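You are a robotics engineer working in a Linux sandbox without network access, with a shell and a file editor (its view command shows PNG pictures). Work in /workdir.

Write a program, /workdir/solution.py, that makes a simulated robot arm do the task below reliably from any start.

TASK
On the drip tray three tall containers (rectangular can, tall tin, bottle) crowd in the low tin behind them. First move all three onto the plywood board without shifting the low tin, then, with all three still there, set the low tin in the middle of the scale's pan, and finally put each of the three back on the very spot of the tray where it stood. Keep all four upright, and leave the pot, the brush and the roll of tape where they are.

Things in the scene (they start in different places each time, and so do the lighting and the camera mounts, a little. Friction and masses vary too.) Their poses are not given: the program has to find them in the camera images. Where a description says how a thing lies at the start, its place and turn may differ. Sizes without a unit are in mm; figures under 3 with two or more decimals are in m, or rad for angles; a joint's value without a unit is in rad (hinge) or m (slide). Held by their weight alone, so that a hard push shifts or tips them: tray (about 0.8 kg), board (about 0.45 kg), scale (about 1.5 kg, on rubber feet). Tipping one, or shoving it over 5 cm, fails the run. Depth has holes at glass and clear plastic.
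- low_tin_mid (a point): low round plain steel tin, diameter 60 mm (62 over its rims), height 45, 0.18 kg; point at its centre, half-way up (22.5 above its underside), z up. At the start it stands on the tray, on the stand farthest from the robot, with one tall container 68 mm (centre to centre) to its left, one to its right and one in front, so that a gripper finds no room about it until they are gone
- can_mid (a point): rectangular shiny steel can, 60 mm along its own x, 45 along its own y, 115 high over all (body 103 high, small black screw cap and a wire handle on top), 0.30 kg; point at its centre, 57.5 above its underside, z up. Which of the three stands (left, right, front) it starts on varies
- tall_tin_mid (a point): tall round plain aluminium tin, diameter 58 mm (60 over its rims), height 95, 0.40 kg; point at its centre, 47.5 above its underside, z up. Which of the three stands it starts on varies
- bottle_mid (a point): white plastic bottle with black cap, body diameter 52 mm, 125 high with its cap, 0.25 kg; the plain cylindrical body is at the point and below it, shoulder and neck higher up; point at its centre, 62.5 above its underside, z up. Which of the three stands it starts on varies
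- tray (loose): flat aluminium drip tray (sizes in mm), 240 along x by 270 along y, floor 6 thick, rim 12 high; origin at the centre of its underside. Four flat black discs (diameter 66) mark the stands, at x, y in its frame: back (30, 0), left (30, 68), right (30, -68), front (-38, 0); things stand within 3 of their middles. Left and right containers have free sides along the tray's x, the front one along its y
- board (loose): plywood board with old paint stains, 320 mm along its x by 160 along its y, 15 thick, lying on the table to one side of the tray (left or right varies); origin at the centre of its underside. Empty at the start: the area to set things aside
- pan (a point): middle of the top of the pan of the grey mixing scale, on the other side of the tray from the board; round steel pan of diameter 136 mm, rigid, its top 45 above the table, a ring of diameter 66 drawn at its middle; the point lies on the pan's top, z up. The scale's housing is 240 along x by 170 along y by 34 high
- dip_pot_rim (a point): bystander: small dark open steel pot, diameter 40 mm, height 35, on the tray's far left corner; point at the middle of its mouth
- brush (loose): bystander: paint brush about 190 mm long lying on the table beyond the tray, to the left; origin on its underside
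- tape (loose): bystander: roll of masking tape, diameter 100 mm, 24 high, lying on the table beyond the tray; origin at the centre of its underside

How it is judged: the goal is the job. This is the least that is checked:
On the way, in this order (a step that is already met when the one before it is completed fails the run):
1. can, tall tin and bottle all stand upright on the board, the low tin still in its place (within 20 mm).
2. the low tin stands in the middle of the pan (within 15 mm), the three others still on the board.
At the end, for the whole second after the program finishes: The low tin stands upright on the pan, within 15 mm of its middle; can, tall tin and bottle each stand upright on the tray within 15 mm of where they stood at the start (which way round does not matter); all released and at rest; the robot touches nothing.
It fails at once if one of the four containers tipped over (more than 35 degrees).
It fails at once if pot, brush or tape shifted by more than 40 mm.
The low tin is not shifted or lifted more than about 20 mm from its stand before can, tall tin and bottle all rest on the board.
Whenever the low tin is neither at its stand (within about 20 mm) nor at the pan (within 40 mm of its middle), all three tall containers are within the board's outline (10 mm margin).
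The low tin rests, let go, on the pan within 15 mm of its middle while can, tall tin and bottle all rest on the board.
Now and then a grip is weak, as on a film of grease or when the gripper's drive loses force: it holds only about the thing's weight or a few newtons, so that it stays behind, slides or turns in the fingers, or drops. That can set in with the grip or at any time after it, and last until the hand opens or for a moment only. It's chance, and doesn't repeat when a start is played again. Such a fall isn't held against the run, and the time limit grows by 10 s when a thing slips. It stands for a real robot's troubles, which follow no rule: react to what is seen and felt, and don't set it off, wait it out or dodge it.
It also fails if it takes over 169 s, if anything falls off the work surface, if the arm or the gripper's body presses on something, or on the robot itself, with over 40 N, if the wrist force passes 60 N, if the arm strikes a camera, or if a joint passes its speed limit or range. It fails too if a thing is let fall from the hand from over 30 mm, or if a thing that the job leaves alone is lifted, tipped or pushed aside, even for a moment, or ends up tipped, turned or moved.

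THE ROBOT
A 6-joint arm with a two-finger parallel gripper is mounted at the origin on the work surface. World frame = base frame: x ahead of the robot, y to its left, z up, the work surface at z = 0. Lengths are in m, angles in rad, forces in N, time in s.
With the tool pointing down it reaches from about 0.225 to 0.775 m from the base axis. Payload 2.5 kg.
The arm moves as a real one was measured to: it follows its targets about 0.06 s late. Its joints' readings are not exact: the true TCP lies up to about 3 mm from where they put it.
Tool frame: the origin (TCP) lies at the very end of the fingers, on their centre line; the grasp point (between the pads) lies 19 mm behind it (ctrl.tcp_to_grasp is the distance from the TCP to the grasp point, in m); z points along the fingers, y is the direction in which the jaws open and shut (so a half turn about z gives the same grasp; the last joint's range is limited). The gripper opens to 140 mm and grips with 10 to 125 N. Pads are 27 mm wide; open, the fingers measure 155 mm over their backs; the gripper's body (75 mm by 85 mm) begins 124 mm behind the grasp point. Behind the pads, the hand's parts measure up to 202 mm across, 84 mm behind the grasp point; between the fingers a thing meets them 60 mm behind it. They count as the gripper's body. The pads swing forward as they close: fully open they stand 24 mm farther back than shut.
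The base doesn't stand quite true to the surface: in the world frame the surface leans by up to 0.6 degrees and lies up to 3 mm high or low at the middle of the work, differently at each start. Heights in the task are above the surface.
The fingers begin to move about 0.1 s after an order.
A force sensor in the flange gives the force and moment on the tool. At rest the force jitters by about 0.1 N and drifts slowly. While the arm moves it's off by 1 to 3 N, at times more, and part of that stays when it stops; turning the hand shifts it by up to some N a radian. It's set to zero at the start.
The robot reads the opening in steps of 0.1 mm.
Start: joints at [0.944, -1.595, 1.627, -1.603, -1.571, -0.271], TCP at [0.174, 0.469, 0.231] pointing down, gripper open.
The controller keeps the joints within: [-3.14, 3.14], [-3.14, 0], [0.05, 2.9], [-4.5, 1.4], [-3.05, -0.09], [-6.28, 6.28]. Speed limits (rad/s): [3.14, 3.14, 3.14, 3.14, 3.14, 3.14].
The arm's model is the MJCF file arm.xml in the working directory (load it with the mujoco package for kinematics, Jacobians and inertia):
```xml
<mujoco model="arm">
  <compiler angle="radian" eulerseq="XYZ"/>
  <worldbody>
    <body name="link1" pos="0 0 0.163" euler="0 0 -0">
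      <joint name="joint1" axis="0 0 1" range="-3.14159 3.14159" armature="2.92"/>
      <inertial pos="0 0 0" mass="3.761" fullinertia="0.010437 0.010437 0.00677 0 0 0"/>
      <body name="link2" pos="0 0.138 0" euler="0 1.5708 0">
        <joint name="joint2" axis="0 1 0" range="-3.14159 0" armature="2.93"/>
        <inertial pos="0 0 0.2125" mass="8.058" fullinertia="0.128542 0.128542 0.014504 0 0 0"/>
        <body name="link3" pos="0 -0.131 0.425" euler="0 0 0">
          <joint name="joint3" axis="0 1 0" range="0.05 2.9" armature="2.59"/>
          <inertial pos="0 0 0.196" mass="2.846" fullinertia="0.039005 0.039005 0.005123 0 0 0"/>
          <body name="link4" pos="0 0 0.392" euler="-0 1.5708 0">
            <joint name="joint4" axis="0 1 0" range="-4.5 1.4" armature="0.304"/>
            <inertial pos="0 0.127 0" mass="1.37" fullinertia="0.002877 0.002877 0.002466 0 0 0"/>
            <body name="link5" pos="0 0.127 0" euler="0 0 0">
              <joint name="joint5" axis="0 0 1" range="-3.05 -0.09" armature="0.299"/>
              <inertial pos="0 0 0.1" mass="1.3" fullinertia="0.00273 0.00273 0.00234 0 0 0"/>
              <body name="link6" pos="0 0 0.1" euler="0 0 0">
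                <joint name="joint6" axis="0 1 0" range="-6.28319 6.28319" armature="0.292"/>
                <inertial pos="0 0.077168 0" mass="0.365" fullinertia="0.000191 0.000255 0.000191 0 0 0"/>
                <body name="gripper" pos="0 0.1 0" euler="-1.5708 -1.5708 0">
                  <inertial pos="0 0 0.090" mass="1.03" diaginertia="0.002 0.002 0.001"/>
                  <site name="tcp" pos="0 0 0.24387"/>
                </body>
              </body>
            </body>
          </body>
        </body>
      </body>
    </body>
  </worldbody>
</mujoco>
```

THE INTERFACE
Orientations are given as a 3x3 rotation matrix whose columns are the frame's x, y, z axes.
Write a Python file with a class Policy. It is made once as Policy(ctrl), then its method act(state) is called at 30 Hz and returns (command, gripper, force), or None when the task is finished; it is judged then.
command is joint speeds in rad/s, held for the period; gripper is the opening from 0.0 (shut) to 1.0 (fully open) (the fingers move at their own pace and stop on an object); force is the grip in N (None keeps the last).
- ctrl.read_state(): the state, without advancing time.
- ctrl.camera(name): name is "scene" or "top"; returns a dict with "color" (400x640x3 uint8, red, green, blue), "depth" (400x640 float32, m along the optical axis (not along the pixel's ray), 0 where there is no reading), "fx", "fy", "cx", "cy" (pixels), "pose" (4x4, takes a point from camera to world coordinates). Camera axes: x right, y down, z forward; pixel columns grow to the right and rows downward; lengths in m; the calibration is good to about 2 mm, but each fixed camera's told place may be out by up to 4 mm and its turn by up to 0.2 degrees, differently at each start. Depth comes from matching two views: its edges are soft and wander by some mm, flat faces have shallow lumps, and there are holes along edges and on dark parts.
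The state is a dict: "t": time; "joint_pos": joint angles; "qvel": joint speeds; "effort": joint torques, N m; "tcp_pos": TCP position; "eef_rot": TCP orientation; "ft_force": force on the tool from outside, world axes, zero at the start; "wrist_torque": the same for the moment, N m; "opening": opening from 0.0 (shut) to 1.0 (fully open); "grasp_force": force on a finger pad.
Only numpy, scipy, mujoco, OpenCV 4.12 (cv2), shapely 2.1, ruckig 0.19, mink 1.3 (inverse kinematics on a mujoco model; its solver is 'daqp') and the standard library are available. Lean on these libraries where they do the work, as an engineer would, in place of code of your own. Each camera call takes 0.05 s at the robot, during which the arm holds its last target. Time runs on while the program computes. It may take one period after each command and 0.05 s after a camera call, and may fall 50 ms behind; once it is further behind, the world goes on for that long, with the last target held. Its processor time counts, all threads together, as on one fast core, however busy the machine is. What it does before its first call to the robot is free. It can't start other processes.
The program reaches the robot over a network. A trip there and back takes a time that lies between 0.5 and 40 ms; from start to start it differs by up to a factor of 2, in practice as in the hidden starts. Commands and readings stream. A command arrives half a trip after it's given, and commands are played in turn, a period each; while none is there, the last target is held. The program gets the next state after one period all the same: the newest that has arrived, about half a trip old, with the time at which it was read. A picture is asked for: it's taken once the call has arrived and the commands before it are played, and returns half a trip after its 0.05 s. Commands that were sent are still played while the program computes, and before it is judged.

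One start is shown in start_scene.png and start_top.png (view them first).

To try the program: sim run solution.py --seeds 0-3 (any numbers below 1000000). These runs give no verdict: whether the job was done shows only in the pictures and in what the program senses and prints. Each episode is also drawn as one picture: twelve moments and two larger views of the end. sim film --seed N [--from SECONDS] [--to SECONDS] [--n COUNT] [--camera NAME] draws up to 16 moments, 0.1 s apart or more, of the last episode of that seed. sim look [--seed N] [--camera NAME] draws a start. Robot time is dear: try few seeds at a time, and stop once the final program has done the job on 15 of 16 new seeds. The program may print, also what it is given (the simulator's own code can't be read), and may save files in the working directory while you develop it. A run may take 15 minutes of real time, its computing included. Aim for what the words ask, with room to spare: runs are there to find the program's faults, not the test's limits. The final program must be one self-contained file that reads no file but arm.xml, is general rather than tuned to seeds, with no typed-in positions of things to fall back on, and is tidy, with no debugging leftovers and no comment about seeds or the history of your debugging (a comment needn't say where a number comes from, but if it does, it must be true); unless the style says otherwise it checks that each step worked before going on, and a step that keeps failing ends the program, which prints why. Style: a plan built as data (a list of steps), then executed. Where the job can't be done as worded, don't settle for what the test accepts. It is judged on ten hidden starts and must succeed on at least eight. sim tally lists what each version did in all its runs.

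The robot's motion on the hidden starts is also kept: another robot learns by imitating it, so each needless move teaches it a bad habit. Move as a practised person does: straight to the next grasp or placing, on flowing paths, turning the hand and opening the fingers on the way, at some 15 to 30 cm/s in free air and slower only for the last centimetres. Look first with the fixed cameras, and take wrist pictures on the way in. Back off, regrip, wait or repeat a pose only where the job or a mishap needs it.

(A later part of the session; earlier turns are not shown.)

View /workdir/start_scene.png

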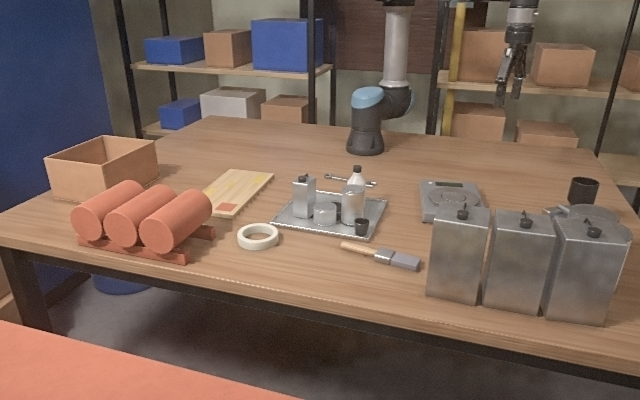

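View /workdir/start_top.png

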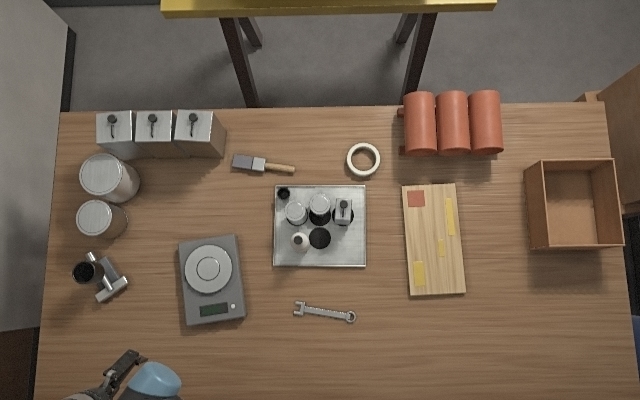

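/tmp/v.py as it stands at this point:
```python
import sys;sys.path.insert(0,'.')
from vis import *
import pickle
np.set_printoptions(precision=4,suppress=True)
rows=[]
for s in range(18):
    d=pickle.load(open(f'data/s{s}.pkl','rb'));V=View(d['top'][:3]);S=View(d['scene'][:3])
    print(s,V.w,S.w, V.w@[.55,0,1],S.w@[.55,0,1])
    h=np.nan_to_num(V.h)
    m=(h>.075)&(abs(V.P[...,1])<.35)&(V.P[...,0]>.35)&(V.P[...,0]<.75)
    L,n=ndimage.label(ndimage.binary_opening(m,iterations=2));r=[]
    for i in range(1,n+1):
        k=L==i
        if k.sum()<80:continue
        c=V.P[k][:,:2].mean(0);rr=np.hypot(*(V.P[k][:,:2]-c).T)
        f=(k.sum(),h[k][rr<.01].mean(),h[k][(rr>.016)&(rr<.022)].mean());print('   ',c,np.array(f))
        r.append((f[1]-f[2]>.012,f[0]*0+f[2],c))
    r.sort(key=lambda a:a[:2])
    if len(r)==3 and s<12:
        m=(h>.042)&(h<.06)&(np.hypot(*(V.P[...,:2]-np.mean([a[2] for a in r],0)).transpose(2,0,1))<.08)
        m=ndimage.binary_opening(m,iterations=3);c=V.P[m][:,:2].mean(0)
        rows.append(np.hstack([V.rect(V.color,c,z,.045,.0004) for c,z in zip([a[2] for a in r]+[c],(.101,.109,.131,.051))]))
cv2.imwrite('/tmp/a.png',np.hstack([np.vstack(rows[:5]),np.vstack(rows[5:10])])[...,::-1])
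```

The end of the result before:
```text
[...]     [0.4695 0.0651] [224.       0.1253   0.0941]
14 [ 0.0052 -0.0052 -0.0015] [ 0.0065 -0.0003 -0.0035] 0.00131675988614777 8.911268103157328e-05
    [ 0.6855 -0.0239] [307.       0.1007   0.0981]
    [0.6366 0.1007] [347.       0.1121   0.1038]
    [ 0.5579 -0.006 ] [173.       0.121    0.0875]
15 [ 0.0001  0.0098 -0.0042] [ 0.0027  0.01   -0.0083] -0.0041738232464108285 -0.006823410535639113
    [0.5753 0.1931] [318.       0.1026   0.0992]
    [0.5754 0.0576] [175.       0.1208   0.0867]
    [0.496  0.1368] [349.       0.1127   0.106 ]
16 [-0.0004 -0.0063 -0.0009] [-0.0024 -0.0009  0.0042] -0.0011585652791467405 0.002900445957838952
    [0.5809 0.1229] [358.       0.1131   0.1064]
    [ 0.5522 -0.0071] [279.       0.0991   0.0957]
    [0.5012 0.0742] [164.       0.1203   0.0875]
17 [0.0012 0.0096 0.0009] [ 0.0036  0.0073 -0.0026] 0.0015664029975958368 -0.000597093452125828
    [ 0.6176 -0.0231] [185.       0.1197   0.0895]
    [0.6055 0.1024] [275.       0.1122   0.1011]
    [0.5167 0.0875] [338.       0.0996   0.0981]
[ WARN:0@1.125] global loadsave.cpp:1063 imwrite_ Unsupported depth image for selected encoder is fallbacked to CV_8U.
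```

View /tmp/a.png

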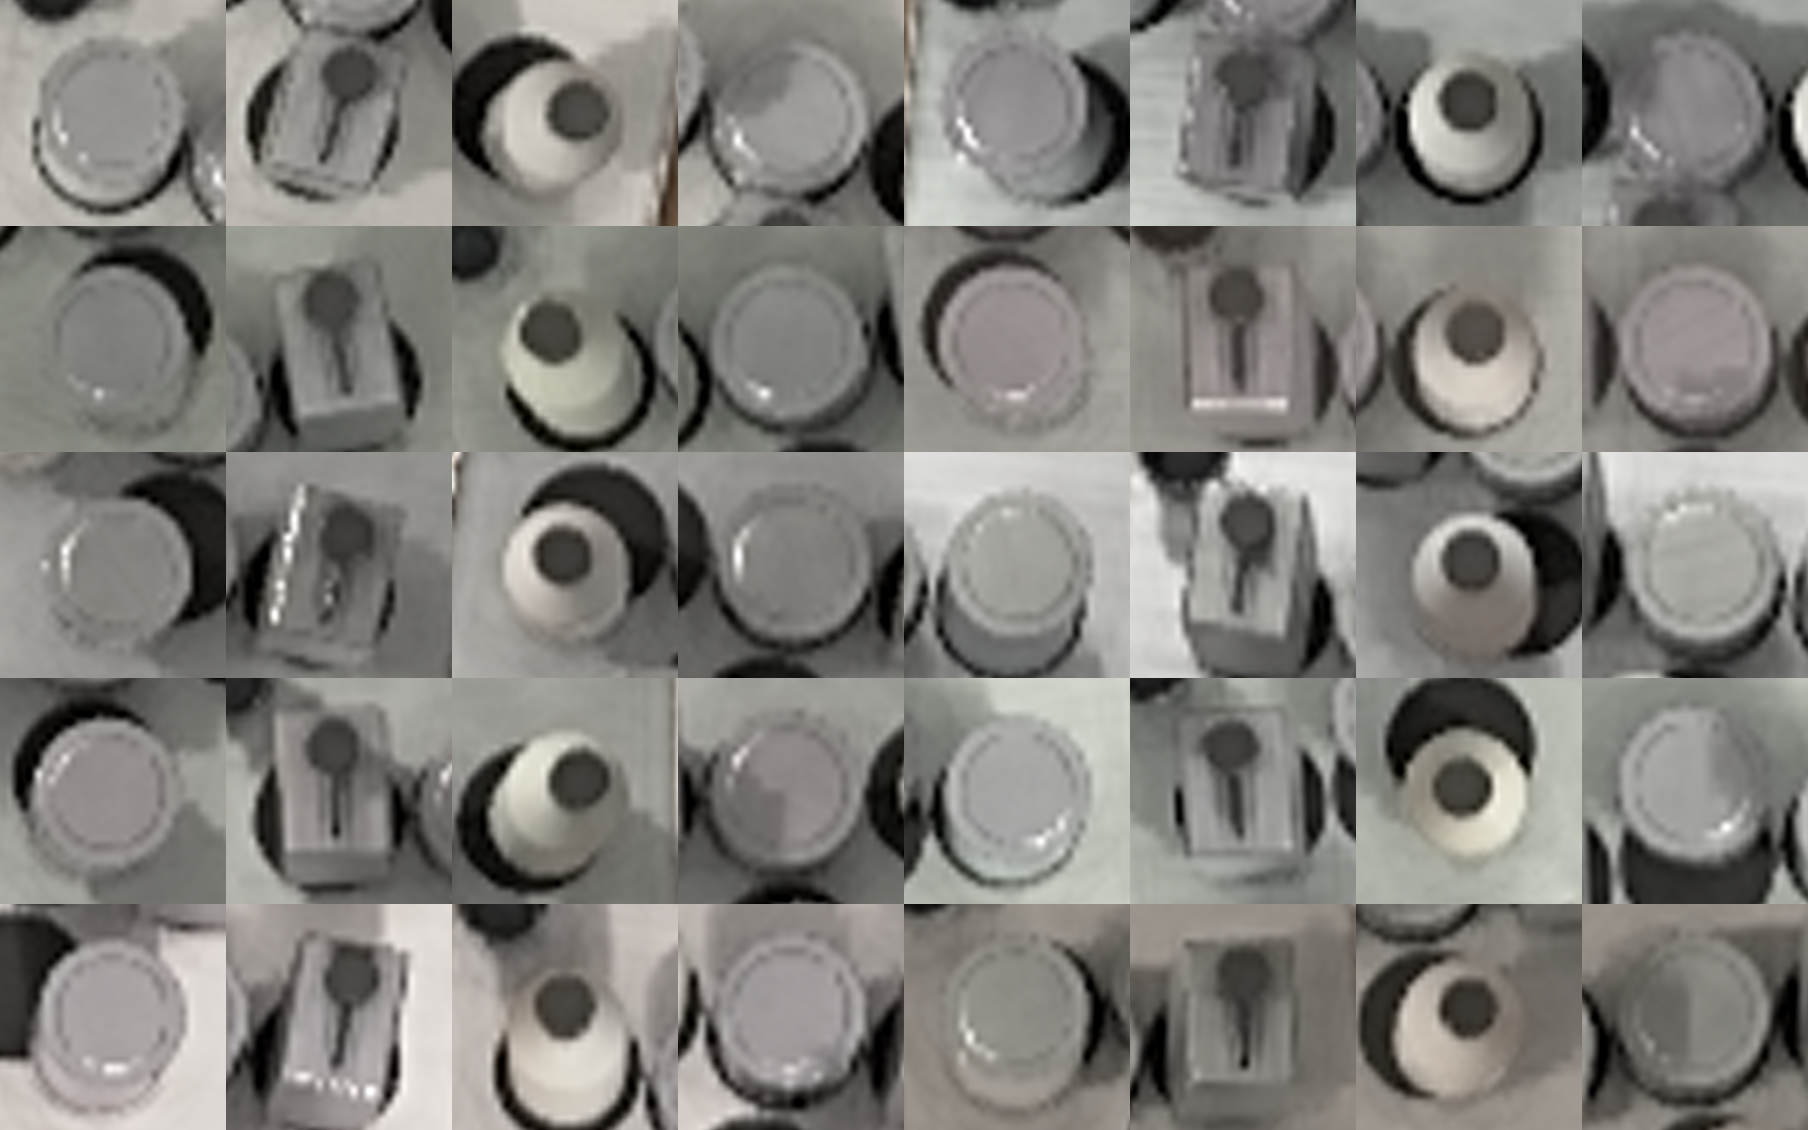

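```bash
cd /workdir; cat > p1.py <<'E'
"""Clear three tall containers onto the board, set the low tin on the scale, put the three back.

The overhead camera finds things by their height and fixes them by their outlines. The job is a
list of steps, each a pick and a place that is checked by touch and by sight.
Units are m, rad, N and s. Heights are above the work surface.
"""
import itertools
from dataclasses import dataclass

import cv2
import mujoco
import numpy as np
import ruckig
import shapely
from scipy import ndimage, optimize
from scipy.spatial.transform import Rotation

cv2.setNumThreads(1)


class Failure(Exception):
    """The job cannot go on."""


class Mishap(Exception):
    """A step went wrong and may be tried again."""


# ---------------------------------------------------------------- shapes

def unit(angle):
    return np.stack([np.cos(angle), np.sin(angle)], -1)


def turned(points, yaw):
    """Turn points (..., 2) about the origin; yaw broadcasts against their leading axes."""
    c, s = np.cos(yaw), np.sin(yaw)
    x, y = points[..., 0], points[..., 1]
    return np.stack([c * x - s * y, s * x + c * y], -1)


def circle(radius, x=0.0, count=32):
    return radius * unit(np.arange(count) * 2 * np.pi / count) + (x, 0.0)


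def corners(length, width):
    return np.array([(1, 1), (-1, 1), (-1, -1), (1, -1)]) * (length / 2, width / 2)


def contrast(first, second, height, darker):
    """Pairs of points that differ in brightness, as rows x1, y1, x2, y2, height, darker.

    darker says that the first point is known to be the darker one.
    """
    return np.c_[first, second, np.full(len(first), height), np.full(len(first), darker)]


def round_edge(radius, height, x=0.0, dark_inside=False):
    return contrast(circle(radius - 0.002, x), circle(radius + 0.002, x), height, dark_inside)


def dark_ring(radius, height):
    return np.vstack([contrast(circle(radius), circle(radius + side), height, True)
                      for side in (-0.003, 0.003)])


def straight_edges(length, width, height):
    along = np.linspace(-0.4, 0.4, 10)[:, None]
    box = corners(length, width)
    rows = []
    for a, b in zip(box, np.roll(box, -1, 0)):
        middle = (a + b) / 2
        edge, out = middle + along * (b - a), 0.002 * middle / np.linalg.norm(middle)
        rows.append(contrast(edge - out, edge + out, height, False))
    return np.vstack(rows)


def dark_line(x_from, x_to, height):
    line = np.c_[np.linspace(x_from, x_to, 12), np.zeros(12)]
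    return np.vstack([contrast(line, line + (0, side), height, True) for side in (-0.005, 0.005)])


@dataclass(frozen=True, eq=False)
class Shape:
    outline: np.ndarray          # footprint in the thing's own frame
    height: float
    marks: np.ndarray            # what it shows from above, see contrast()
    is_round: bool = True
    profile: tuple = ()          # (radius, height that the depth image shows there)
    grip_height: float = 0.0     # of the grasp point above its underside


CONTAINERS = {
    "can": Shape(corners(0.060, 0.045), 0.115,
                 np.vstack([straight_edges(0.060, 0.045, 0.103), dark_line(-0.020, 0.002, 0.112),
                            round_edge(0.010, 0.114, x=0.016, dark_inside=True)]),
                 False, ((0.005, 0.105), (0.012, 0.104), (0.019, 0.098)), 0.068),
    "tall tin": Shape(circle(0.030), 0.095,
                      np.vstack([round_edge(0.030, 0.095), dark_ring(0.0225, 0.095)]),
                      True, ((0.005, 0.095), (0.012, 0.095), (0.019, 0.092)), 0.062),
    "bottle": Shape(circle(0.026), 0.125, round_edge(0.012, 0.124, dark_inside=True),
                    True, ((0.005, 0.116), (0.012, 0.104), (0.019, 0.084)), 0.072),
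    "low tin": Shape(circle(0.031), 0.045,
                     np.vstack([round_edge(0.031, 0.045), dark_ring(0.0235, 0.045)]),
                     True, ((0.005, 0.045), (0.012, 0.045), (0.019, 0.044)), 0.030),
}
TRAY = Shape(corners(0.240, 0.270), 0.012, straight_edges(0.240, 0.270, 0.012), False)
BOARD = Shape(corners(0.320, 0.160), 0.015, straight_edges(0.320, 0.160, 0.015), False)
SCALE = Shape(corners(0.240, 0.170), 0.034, straight_edges(0.240, 0.170, 0.034), False)
PAN = Shape(circle(0.068), 0.045, np.vstack([round_edge(0.068, 0.045), dark_ring(0.033, 0.045)]))
POT = Shape(circle(0.020), 0.035, round_edge(0.020, 0.035, dark_inside=True))
TRAY_FLOOR = 0.006


@dataclass(frozen=True, eq=False)
class Thing:
    """A shape standing somewhere; base is the height of its underside."""
    shape: Shape
    xy: np.ndarray
    yaw: float = 0.0
    base: float = 0.0

    @property
    def top(self):
        return self.base + self.shape.height

    @property
    def footprint(self):
        return shapely.Polygon(self.xy + turned(self.shape.outline, self.yaw))

    def width(self, direction):
        return np.ptp(turned(self.shape.outline, self.yaw) @ unit(direction))


# ---------------------------------------------------------------- seeing

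WORK_X, WORK_Y = (0.15, 0.85), (-0.75, 0.75)    # the part of the surface that is searched


class View:
    """Averaged overhead pictures, with each pixel's place (xy) and height above the surface."""

    def __init__(self, frames, plane=None):
        f = frames[0]
        self.color = np.mean([g["color"] for g in frames], 0, dtype=np.float32) + 8
        self.brightness = np.log(self.color @ np.ones(3, np.float32))
        depths = np.array([g["depth"] for g in frames])
        readings = (depths > 0).sum(0)
        depth = np.where(readings > 0, depths.sum(0) / np.maximum(readings, 1), np.nan)
        v, u = np.indices(depth.shape)
        rays = np.stack([(u - f["cx"]) / f["fx"], (v - f["cy"]) / f["fy"], np.ones(u.shape)], -1)
        points = (rays * depth[..., None]) @ f["pose"][:3, :3].T + f["pose"][:3, 3]
        self.plane = self._fit_plane(points[::3, ::3]) if plane is None else plane
        self.xy = points[..., :2]
        self.height = (points[..., 2] - self.xy @ self.plane[:2] - self.plane[2]).astype(np.float32)
        intrinsics = np.array([[f["fx"], 0, f["cx"]], [0, f["fy"], f["cy"]], [0, 0, 1]])
        self.projection = intrinsics @ np.linalg.inv(f["pose"])[:3]

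    @staticmethod
    def _fit_plane(points):
        """The surface as z = a x + b y + c."""
        x, y, z = points.reshape(-1, 3).T
        near = (abs(z) < 0.03) & (x > WORK_X[0]) & (np.hypot(x, y) < WORK_X[1])
        terms, z = np.c_[x, y, np.ones(len(x))][near], z[near]
        plane = np.array([0, 0, np.median(z)])
        for tolerance in (0.012, 0.008, 0.005, 0.004, 0.004):
            inliers = abs(terms @ plane - z) < tolerance
            plane = np.linalg.lstsq(terms[inliers], z[inliers], rcond=None)[0]
        return plane

    def pixels(self, xy, height):
        z = height + xy @ self.plane[:2] + self.plane[2]
        p = np.concatenate([xy, z[..., None]], -1) @ self.projection[:, :3].T + self.projection[:, 3]
        return (p[..., :2] / p[..., 2:]).astype(np.float32)

    @staticmethod
    def sample(image, pixels):
        return cv2.remap(image, pixels, None, cv2.INTER_LINEAR, borderMode=cv2.BORDER_REPLICATE)

    def hides(self, thing):
        """Whether the arm is between the camera and the thing's top."""
        around = thing.xy + np.vstack([circle(r) for r in (0.015, 0.030, 0.045)])
        heights = self.sample(self.height, self.pixels(around[None], thing.top))
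        return np.mean(heights > thing.top + 0.06) > 0.02 or np.mean(np.isnan(heights)) > 0.6

    def align(self, thing, reach, turn):
        """Shift and turn a thing, within the given bounds, until its marks fit. Gives a score too."""
        marks, xy, yaw = thing.shape.marks, thing.xy, thing.yaw
        height, darker = marks[:, 4] + thing.base, marks[:, 5] > 0
        turn = 0.0 if thing.shape.is_round else turn
        turn_step = 0.004 / np.abs(thing.shape.outline).max()
        for step in (0.002, 0.0005):
            offsets = np.arange(-round(reach / step), round(reach / step) + 1) * step
            shifts = np.stack(np.meshgrid(offsets, offsets), -1).reshape(-1, 2)
            yaws = yaw + np.arange(-round(turn / turn_step), round(turn / turn_step) + 1) * turn_step
            slide = self.pixels(xy + shifts, thing.top) - self.pixels(xy, thing.top)
            first, second = (
                self.sample(self.brightness,
                            (self.pixels(xy + turned(points, yaws[:, None]), height)[:, None]
                             + slide[:, None]).reshape(-1, len(marks), 2))
                for points in (marks[:, 0:2], marks[:, 2:4]))
            change = np.where(darker, second - first, abs(second - first))
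            scores = (change / (abs(change) + 0.1)).mean(1)
            i, j = divmod(scores.argmax(), len(shifts))
            xy, yaw = xy + shifts[j], yaws[i]
            reach, turn, turn_step = step, min(turn, turn_step), turn_step / 4
        return Thing(thing.shape, xy, yaw, thing.base), float(scores.max())

    def find_flat(self, name, shape, evidence):
        """Find a large flat shape, given an image that is near 1 on it and near 0 beside it."""
        cell, border = 0.006, 0.018
        grid = np.stack(np.meshgrid(np.arange(*WORK_X, cell), np.arange(*WORK_Y, cell), indexing="ij"), -1)
        chart = self.sample(np.nan_to_num(evidence).astype(np.float32), self.pixels(grid, shape.height))
        half = np.abs(shape.outline).max(0)
        cells = int(np.linalg.norm(half + border) / cell) + 1
        local = np.moveaxis(np.mgrid[-cells:cells + 1, -cells:cells + 1], 0, -1) * cell
        best = (-np.inf,)
        for yaw in [0.0] if shape.is_round else np.radians(np.arange(-90, 90, 4)):
            outside = (np.linalg.norm(local, axis=-1) - half[0] if shape.is_round
                       else (abs(turned(local, -yaw)) - half).max(-1))
            inner, rim = outside < 0, (outside >= 0) & (outside < border)
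            fit = cv2.filter2D(chart, -1, inner / inner.sum() - rim / rim.sum(), borderType=cv2.BORDER_CONSTANT)
            if fit.max() > best[0]:
                best = (fit.max(), grid.reshape(-1, 2)[fit.argmax()], yaw)
        if best[0] < 0.3:
            raise Failure(f"the {name} is not to be seen")
        return self.align(Thing(shape, *best[1:]), 0.010, 0.06)[0]

    def at_height(self, height, spread):
        return np.exp(-((self.height - height) / spread) ** 2)


class Scene:
    """Where everything is, in the overhead camera's coordinates."""

    def __init__(self, view):
        warmth = 1 - view.color[..., 2] / view.color[..., 0]
        table_warmth = np.median(warmth[abs(view.height) < 0.003])
        bare_metal = np.clip(1.5 - 1.5 * warmth / table_warmth, 0, 1) * (view.height < 0.02)
        self.tray = view.find_flat("tray", TRAY, bare_metal)
        self.board = view.find_flat("board", BOARD, view.at_height(BOARD.height, 0.008))
        self.scale = view.find_flat("scale", SCALE, view.at_height((SCALE.height + PAN.height) / 2, 0.014))
        on_scale = shapely.contains_xy(self.scale.footprint, view.xy[..., 0], view.xy[..., 1])
        self.pan = view.find_flat("pan", PAN, on_scale * np.clip(
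            (view.height - SCALE.height) / (PAN.height - SCALE.height), 0, 1))
        corner = self.tray.xy + turned(TRAY.outline[0] - 0.030, self.tray.yaw)
        self.pot = view.align(Thing(POT, corner, base=TRAY_FLOOR), 0.014, 0)[0]
        self.things = self.find(view, list(CONTAINERS), self.tray.footprint)

    def support(self, xy):
        """Height of whatever a container would stand on."""
        height = np.zeros(xy.shape[:-1])
        for thing, level in ((self.tray, TRAY_FLOOR), (self.board, BOARD.height),
                             (self.scale, SCALE.height), (self.pan, PAN.height)):
            height[shapely.contains_xy(thing.footprint, xy[..., 0], xy[..., 1])] = level
        return height

    def find(self, view, names, region):
        """Those of the named containers that are seen standing upright in the region."""
        inside = shapely.contains_xy(region.buffer(0.04), view.xy[..., 0], view.xy[..., 1])
        rise = np.zeros(inside.shape)
        rise[inside] = view.height[inside] - self.support(view.xy[inside])
        spots = []
        for low, high in ((0.032, 0.058), (0.072, 0.140)):
            blobs, count = ndimage.label(ndimage.binary_opening(
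                ndimage.binary_closing((rise > low) & (rise < high)), circle_kernel(4)))
            spots += [np.nanmean(view.xy[blobs == i + 1], 0) for i in range(count)]
        spots = [xy for xy in spots if shapely.contains_xy(region, *xy)]
        fits = [[self._fit(view, CONTAINERS[name], xy) for xy in spots] for name in names]
        scores = np.array([[score for _, score in row] for row in fits]).reshape(len(names), -1)
        self.dbg = scores
        return {names[i]: fits[i][j][0]
                for i, j in zip(*optimize.linear_sum_assignment(np.maximum(scores, 0), maximize=True))
                if scores[i, j] > 0}

    def _fit(self, view, shape, xy):
        """Fit a container to a spot. The score is positive if heights and marks bear it out."""
        base = float(self.support(xy))
        rings = np.array([xy + circle(radius) for radius, _ in shape.profile])
        expected = base + np.array([height for _, height in shape.profile])
        seen = view.sample(view.height, view.pixels(rings, expected[:, None]))
        misfit = np.abs(np.ma.median(np.ma.masked_invalid(seen), 1) - expected).filled(0.01).mean()
        if misfit > 0.015:
            return None, -1.0
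        thing, score = view.align(Thing(shape, xy, base=base), 0.008, np.pi)
        return thing, score + 0.1 - misfit / 0.03


def circle_kernel(radius):
    return cv2.getStructuringElement(cv2.MORPH_ELLIPSE, (2 * radius + 1,) * 2)
E
cat > /tmp/v.py <<'E'
import sys;sys.path.insert(0,'.')
from p1 import *
import pickle,time
np.set_printoptions(precision=2,suppress=True,linewidth=200)
ims=[];avg={n:[] for n in CONTAINERS}
for s in range(18):
    d=pickle.load(open(f'data/s{s}.pkl','rb'));t=time.time();V=View(d['top'][:3]);t1=time.time();S=Scene(V);t2=time.time()
    print(s,round(t1-t,2),round(t2-t1,2),len(S.things),*S.dbg, np.degrees(S.things['can'].yaw-S.tray.yaw).round(1))
    V1=View(d['top'][-1:],V.plane);t=time.time()
    o={n:S.find(V1,[n],shapely.Point(t.xy).buffer(.03)).get(n) for n,t in S.things.items()}
    print('     single',[None if v is None else (1000*(v.xy-S.things[n].xy)).round(1).tolist() for n,v in o.items()],round(time.time()-t,2))
    im=cv2.resize(V.color.clip(0,255).astype('u1')[...,::-1],None,fx=3,fy=3,interpolation=cv2.INTER_CUBIC)
    for t in [S.tray,S.board,S.scale,S.pan,S.pot,*S.things.values()]:
        p=(V.pixels(np.array(t.footprint.exterior.coords),t.top)+.5)*3-.5
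        cv2.polylines(im,[(p*16).astype('i4')],True,(0,0,255),1,cv2.LINE_AA,4)
    ims.append(cv2.resize(im[420:1020,390:1590],None,fx=.55,fy=.55,interpolation=cv2.INTER_AREA))
    g=np.arange(-.045,.045,.0002);G=np.stack(np.meshgrid(g,g),-1)
    for n,t in S.things.items(): avg[n].append(V.sample(V.color,V.pixels(t.xy+turned(G,t.yaw),t.top-(.012 if n=='can' else 0))))
cv2.imwrite('/tmp/a.png',np.vstack([np.hstack(ims[i:i+3]) for i in range(0,18,3)]))
A=[]
for n in avg:
    a=np.mean(avg[n],0).astype('u1')[...,::-1].copy()
    cv2.polylines(a,[((CONTAINERS[n].outline+.045)/.0002).astype('i4')],True,(0,0,255));A.append(a)
    for m in CONTAINERS[n].marks: cv2.circle(a,tuple(((m[:2]+.045)/.0002).astype(int).tolist()),1,(0,255,0))
cv2.imwrite('/tmp/b.png',np.hstack(A))
E
python /tmp/v.py
```

View /tmp/a.png

View /tmp/b.png

```text
0 0.04 0.38 4 [-1.    0.1   0.3   0.79] [-1.    0.36 -0.02  0.19] [-1.   -0.16  0.86  0.48] [ 0.42 -1.   -1.   -1.  ] -7.8
     single [[-0.1, 0.1], [-0.1, 0.8], [0.1, 0.1], [0.0, -0.4]] 0.16
1 0.03 0.37 4 [-1.    0.77  0.35  0.13] [-1.    0.12  0.06  0.38] [-1.    0.61  0.79 -0.16] [ 0.37 -1.   -1.   -1.  ] -0.9
     single [[-0.1, -0.1], [-0.2, 0.1], [0.2, 0.3], [0.0, -0.3]] 0.16
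2 0.04 0.38 4 [-1.    0.66  0.25  0.18] [-1.    0.09 -0.01  0.37] [-1.    0.56  0.86 -0.09] [ 0.42 -1.   -1.   -1.  ] -1.9
     single [[3.3, -1.4], [-0.0, 0.2], [0.2, -0.1], [-0.1, 0.4]] 0.16
3 0.03 0.38 4 [-1.    0.75  0.34  0.15] [-1.    0.16  0.04  0.53] [-1.    0.4   0.88 -0.13] [ 0.41 -1.   -1.   -1.  ] -1.2
     single [[-0.1, -0.1], [-0.0, 0.1], [0.1, -0.0], [0.2, 0.0]] 0.16
4 0.03 0.38 4 [-1.    0.27  0.8   0.09] [-1.   -0.01  0.09  0.43] [-1.    0.78  0.65 -0.22] [ 0.46 -1.   -1.   -1.  ] 2.4
     single [[-0.1, 0.1], [-0.3, -0.1], [-0.0, 0.0], [0.5, 0.3]] 0.17
5 0.02 0.38 4 [-1.    0.17  0.14  0.66] [-1.    0.37  0.02  0.07] [-1.   -0.1   0.8   0.45] [ 0.38 -1.   -1.   -1.  ] -4.4
     single [[-0.0, -0.0], [0.3, 0.2], [-0.1, -0.2], [-0.1, 0.0]] 0.16
6 0.02 0.36 4 [-1.    0.74  0.18  0.11] [-1.    0.11 -0.08  0.42] [-1.    0.46  0.82 -0.12] [ 0.49 -1.   -1.   -1.  ] 4.8
     single [[-0.3, -0.5], [-0.2, -0.3], [0.0, 0.2], [-0.1, -0.4]] 0.16
7 0.03 0.38 4 [-1.    0.75  0.05  0.15] [-1.    0.18  0.49 -0.02] [-1.    0.61 -0.17  0.73] [ 0.51 -1.   -1.   -1.  ] -5.0
     single [[0.2, 0.3], [0.1, 0.0], [-0.0, -0.1], [-0.0, -0.3]] 0.17
8 0.03 0.36 4 [-1.    0.1   0.75 -1.  ] [-1.    0.43  0.07 -1.  ] [-1.   -0.15  0.48  0.67] [ 0.45 -1.   -1.   -1.  ] 3.1
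     single [[-0.2, 0.2], [-0.0, 0.1], [-0.1, 0.0], [-0.3, 0.1]] 0.16
9 0.02 0.38 4 [-1.    0.67  0.12  0.13] [-1.    0.16  0.4  -0.02] [-1.    0.46 -0.14  0.7 ] [ 0.29 -1.   -1.   -1.  ] -4.1
     single [[2.8, 0.3], [-0.1, -0.4], [-0.1, -0.3], [-0.2, -0.2]] 0.16
10 0.03 0.39 4 [-1.   -0.01  0.31  0.63] [-1.    0.31 -0.03  0.21] [-1.   -0.2   0.76  0.46] [ 0.41 -1.   -1.   -1.  ] -7.0
     single [[0.1, -0.4], [-0.1, -0.1], [-0.4, 0.1], [0.0, -0.4]] 0.17
11 0.02 0.38 4 [-1.    0.29  0.8   0.18] [-1.    0.08  0.1   0.44] [-1.    0.94  0.3  -0.14] [ 0.49 -1.   -1.   -1.  ] 0.9
     single [[0.1, -0.2], [-10.4, -7.9], [0.2, -0.3], [-0.3, 0.2]] 0.16
12 0.02 0.38 4 [-1.    0.75  0.13  0.13] [-1.    0.08 -0.06  0.41] [-1.    0.6   0.81 -0.15] [ 0.44 -1.   -1.   -1.  ] -2.3
     single [[-0.4, 0.3], [-0.0, -0.6], [0.0, 0.1], [0.2, 0.4]] 0.17
13 0.03 0.37 4 [-1.    0.28  0.66  0.24] [-1.    0.41 -0.   -1.  ] [-1.   -0.08  0.52  0.81] [ 0.46 -1.   -1.   -1.  ] 5.6
     single [[0.1, -0.2], [-0.3, 0.1], [0.1, -0.0], [-0.3, -0.0]] 0.17
14 0.02 0.36 4 [-1.    0.08  0.76  0.13] [-1.    0.53  0.14 -0.08] [-1.   -0.14  0.59  0.84] [ 0.48 -1.   -1.   -1.  ] -0.7
     single [[0.8, -0.5], [0.1, 0.0], [0.2, 0.1], [0.1, -0.3]] 0.16
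15 0.02 0.35 4 [-1.    0.2   0.13  0.77] [-1.    0.48 -0.15  0.05] [-1.   -0.14  0.72  0.56] [ 0.55 -1.   -1.   -1.  ] 3.2
     single [[-0.2, -0.4], [-0.3, 0.0], [0.3, 0.1], [-0.2, 0.0]] 0.16
16 0.02 0.37 4 [-1.    0.71  0.1   0.16] [-1.   -0.03  0.38 -1.  ] [-1.    0.38 -0.12  0.84] [ 0.42 -1.   -1.   -1.  ] 2.2
     single [[-0.2, -0.0], [-0.8, -0.2], [0.1, 0.2], [-0.2, -0.3]] 0.16
17 0.03 0.4 4 [-1.    0.72  0.22  0.09] [-1.    0.1  -0.07  0.37] [-1.    0.48  0.88 -0.18] [ 0.32 -1.   -1.   -1.  ] 3.3
     single [[-0.4, 0.2], [-0.3, -0.0], [0.1, 0.2], [-0.3, 0.0]] 0.17
```

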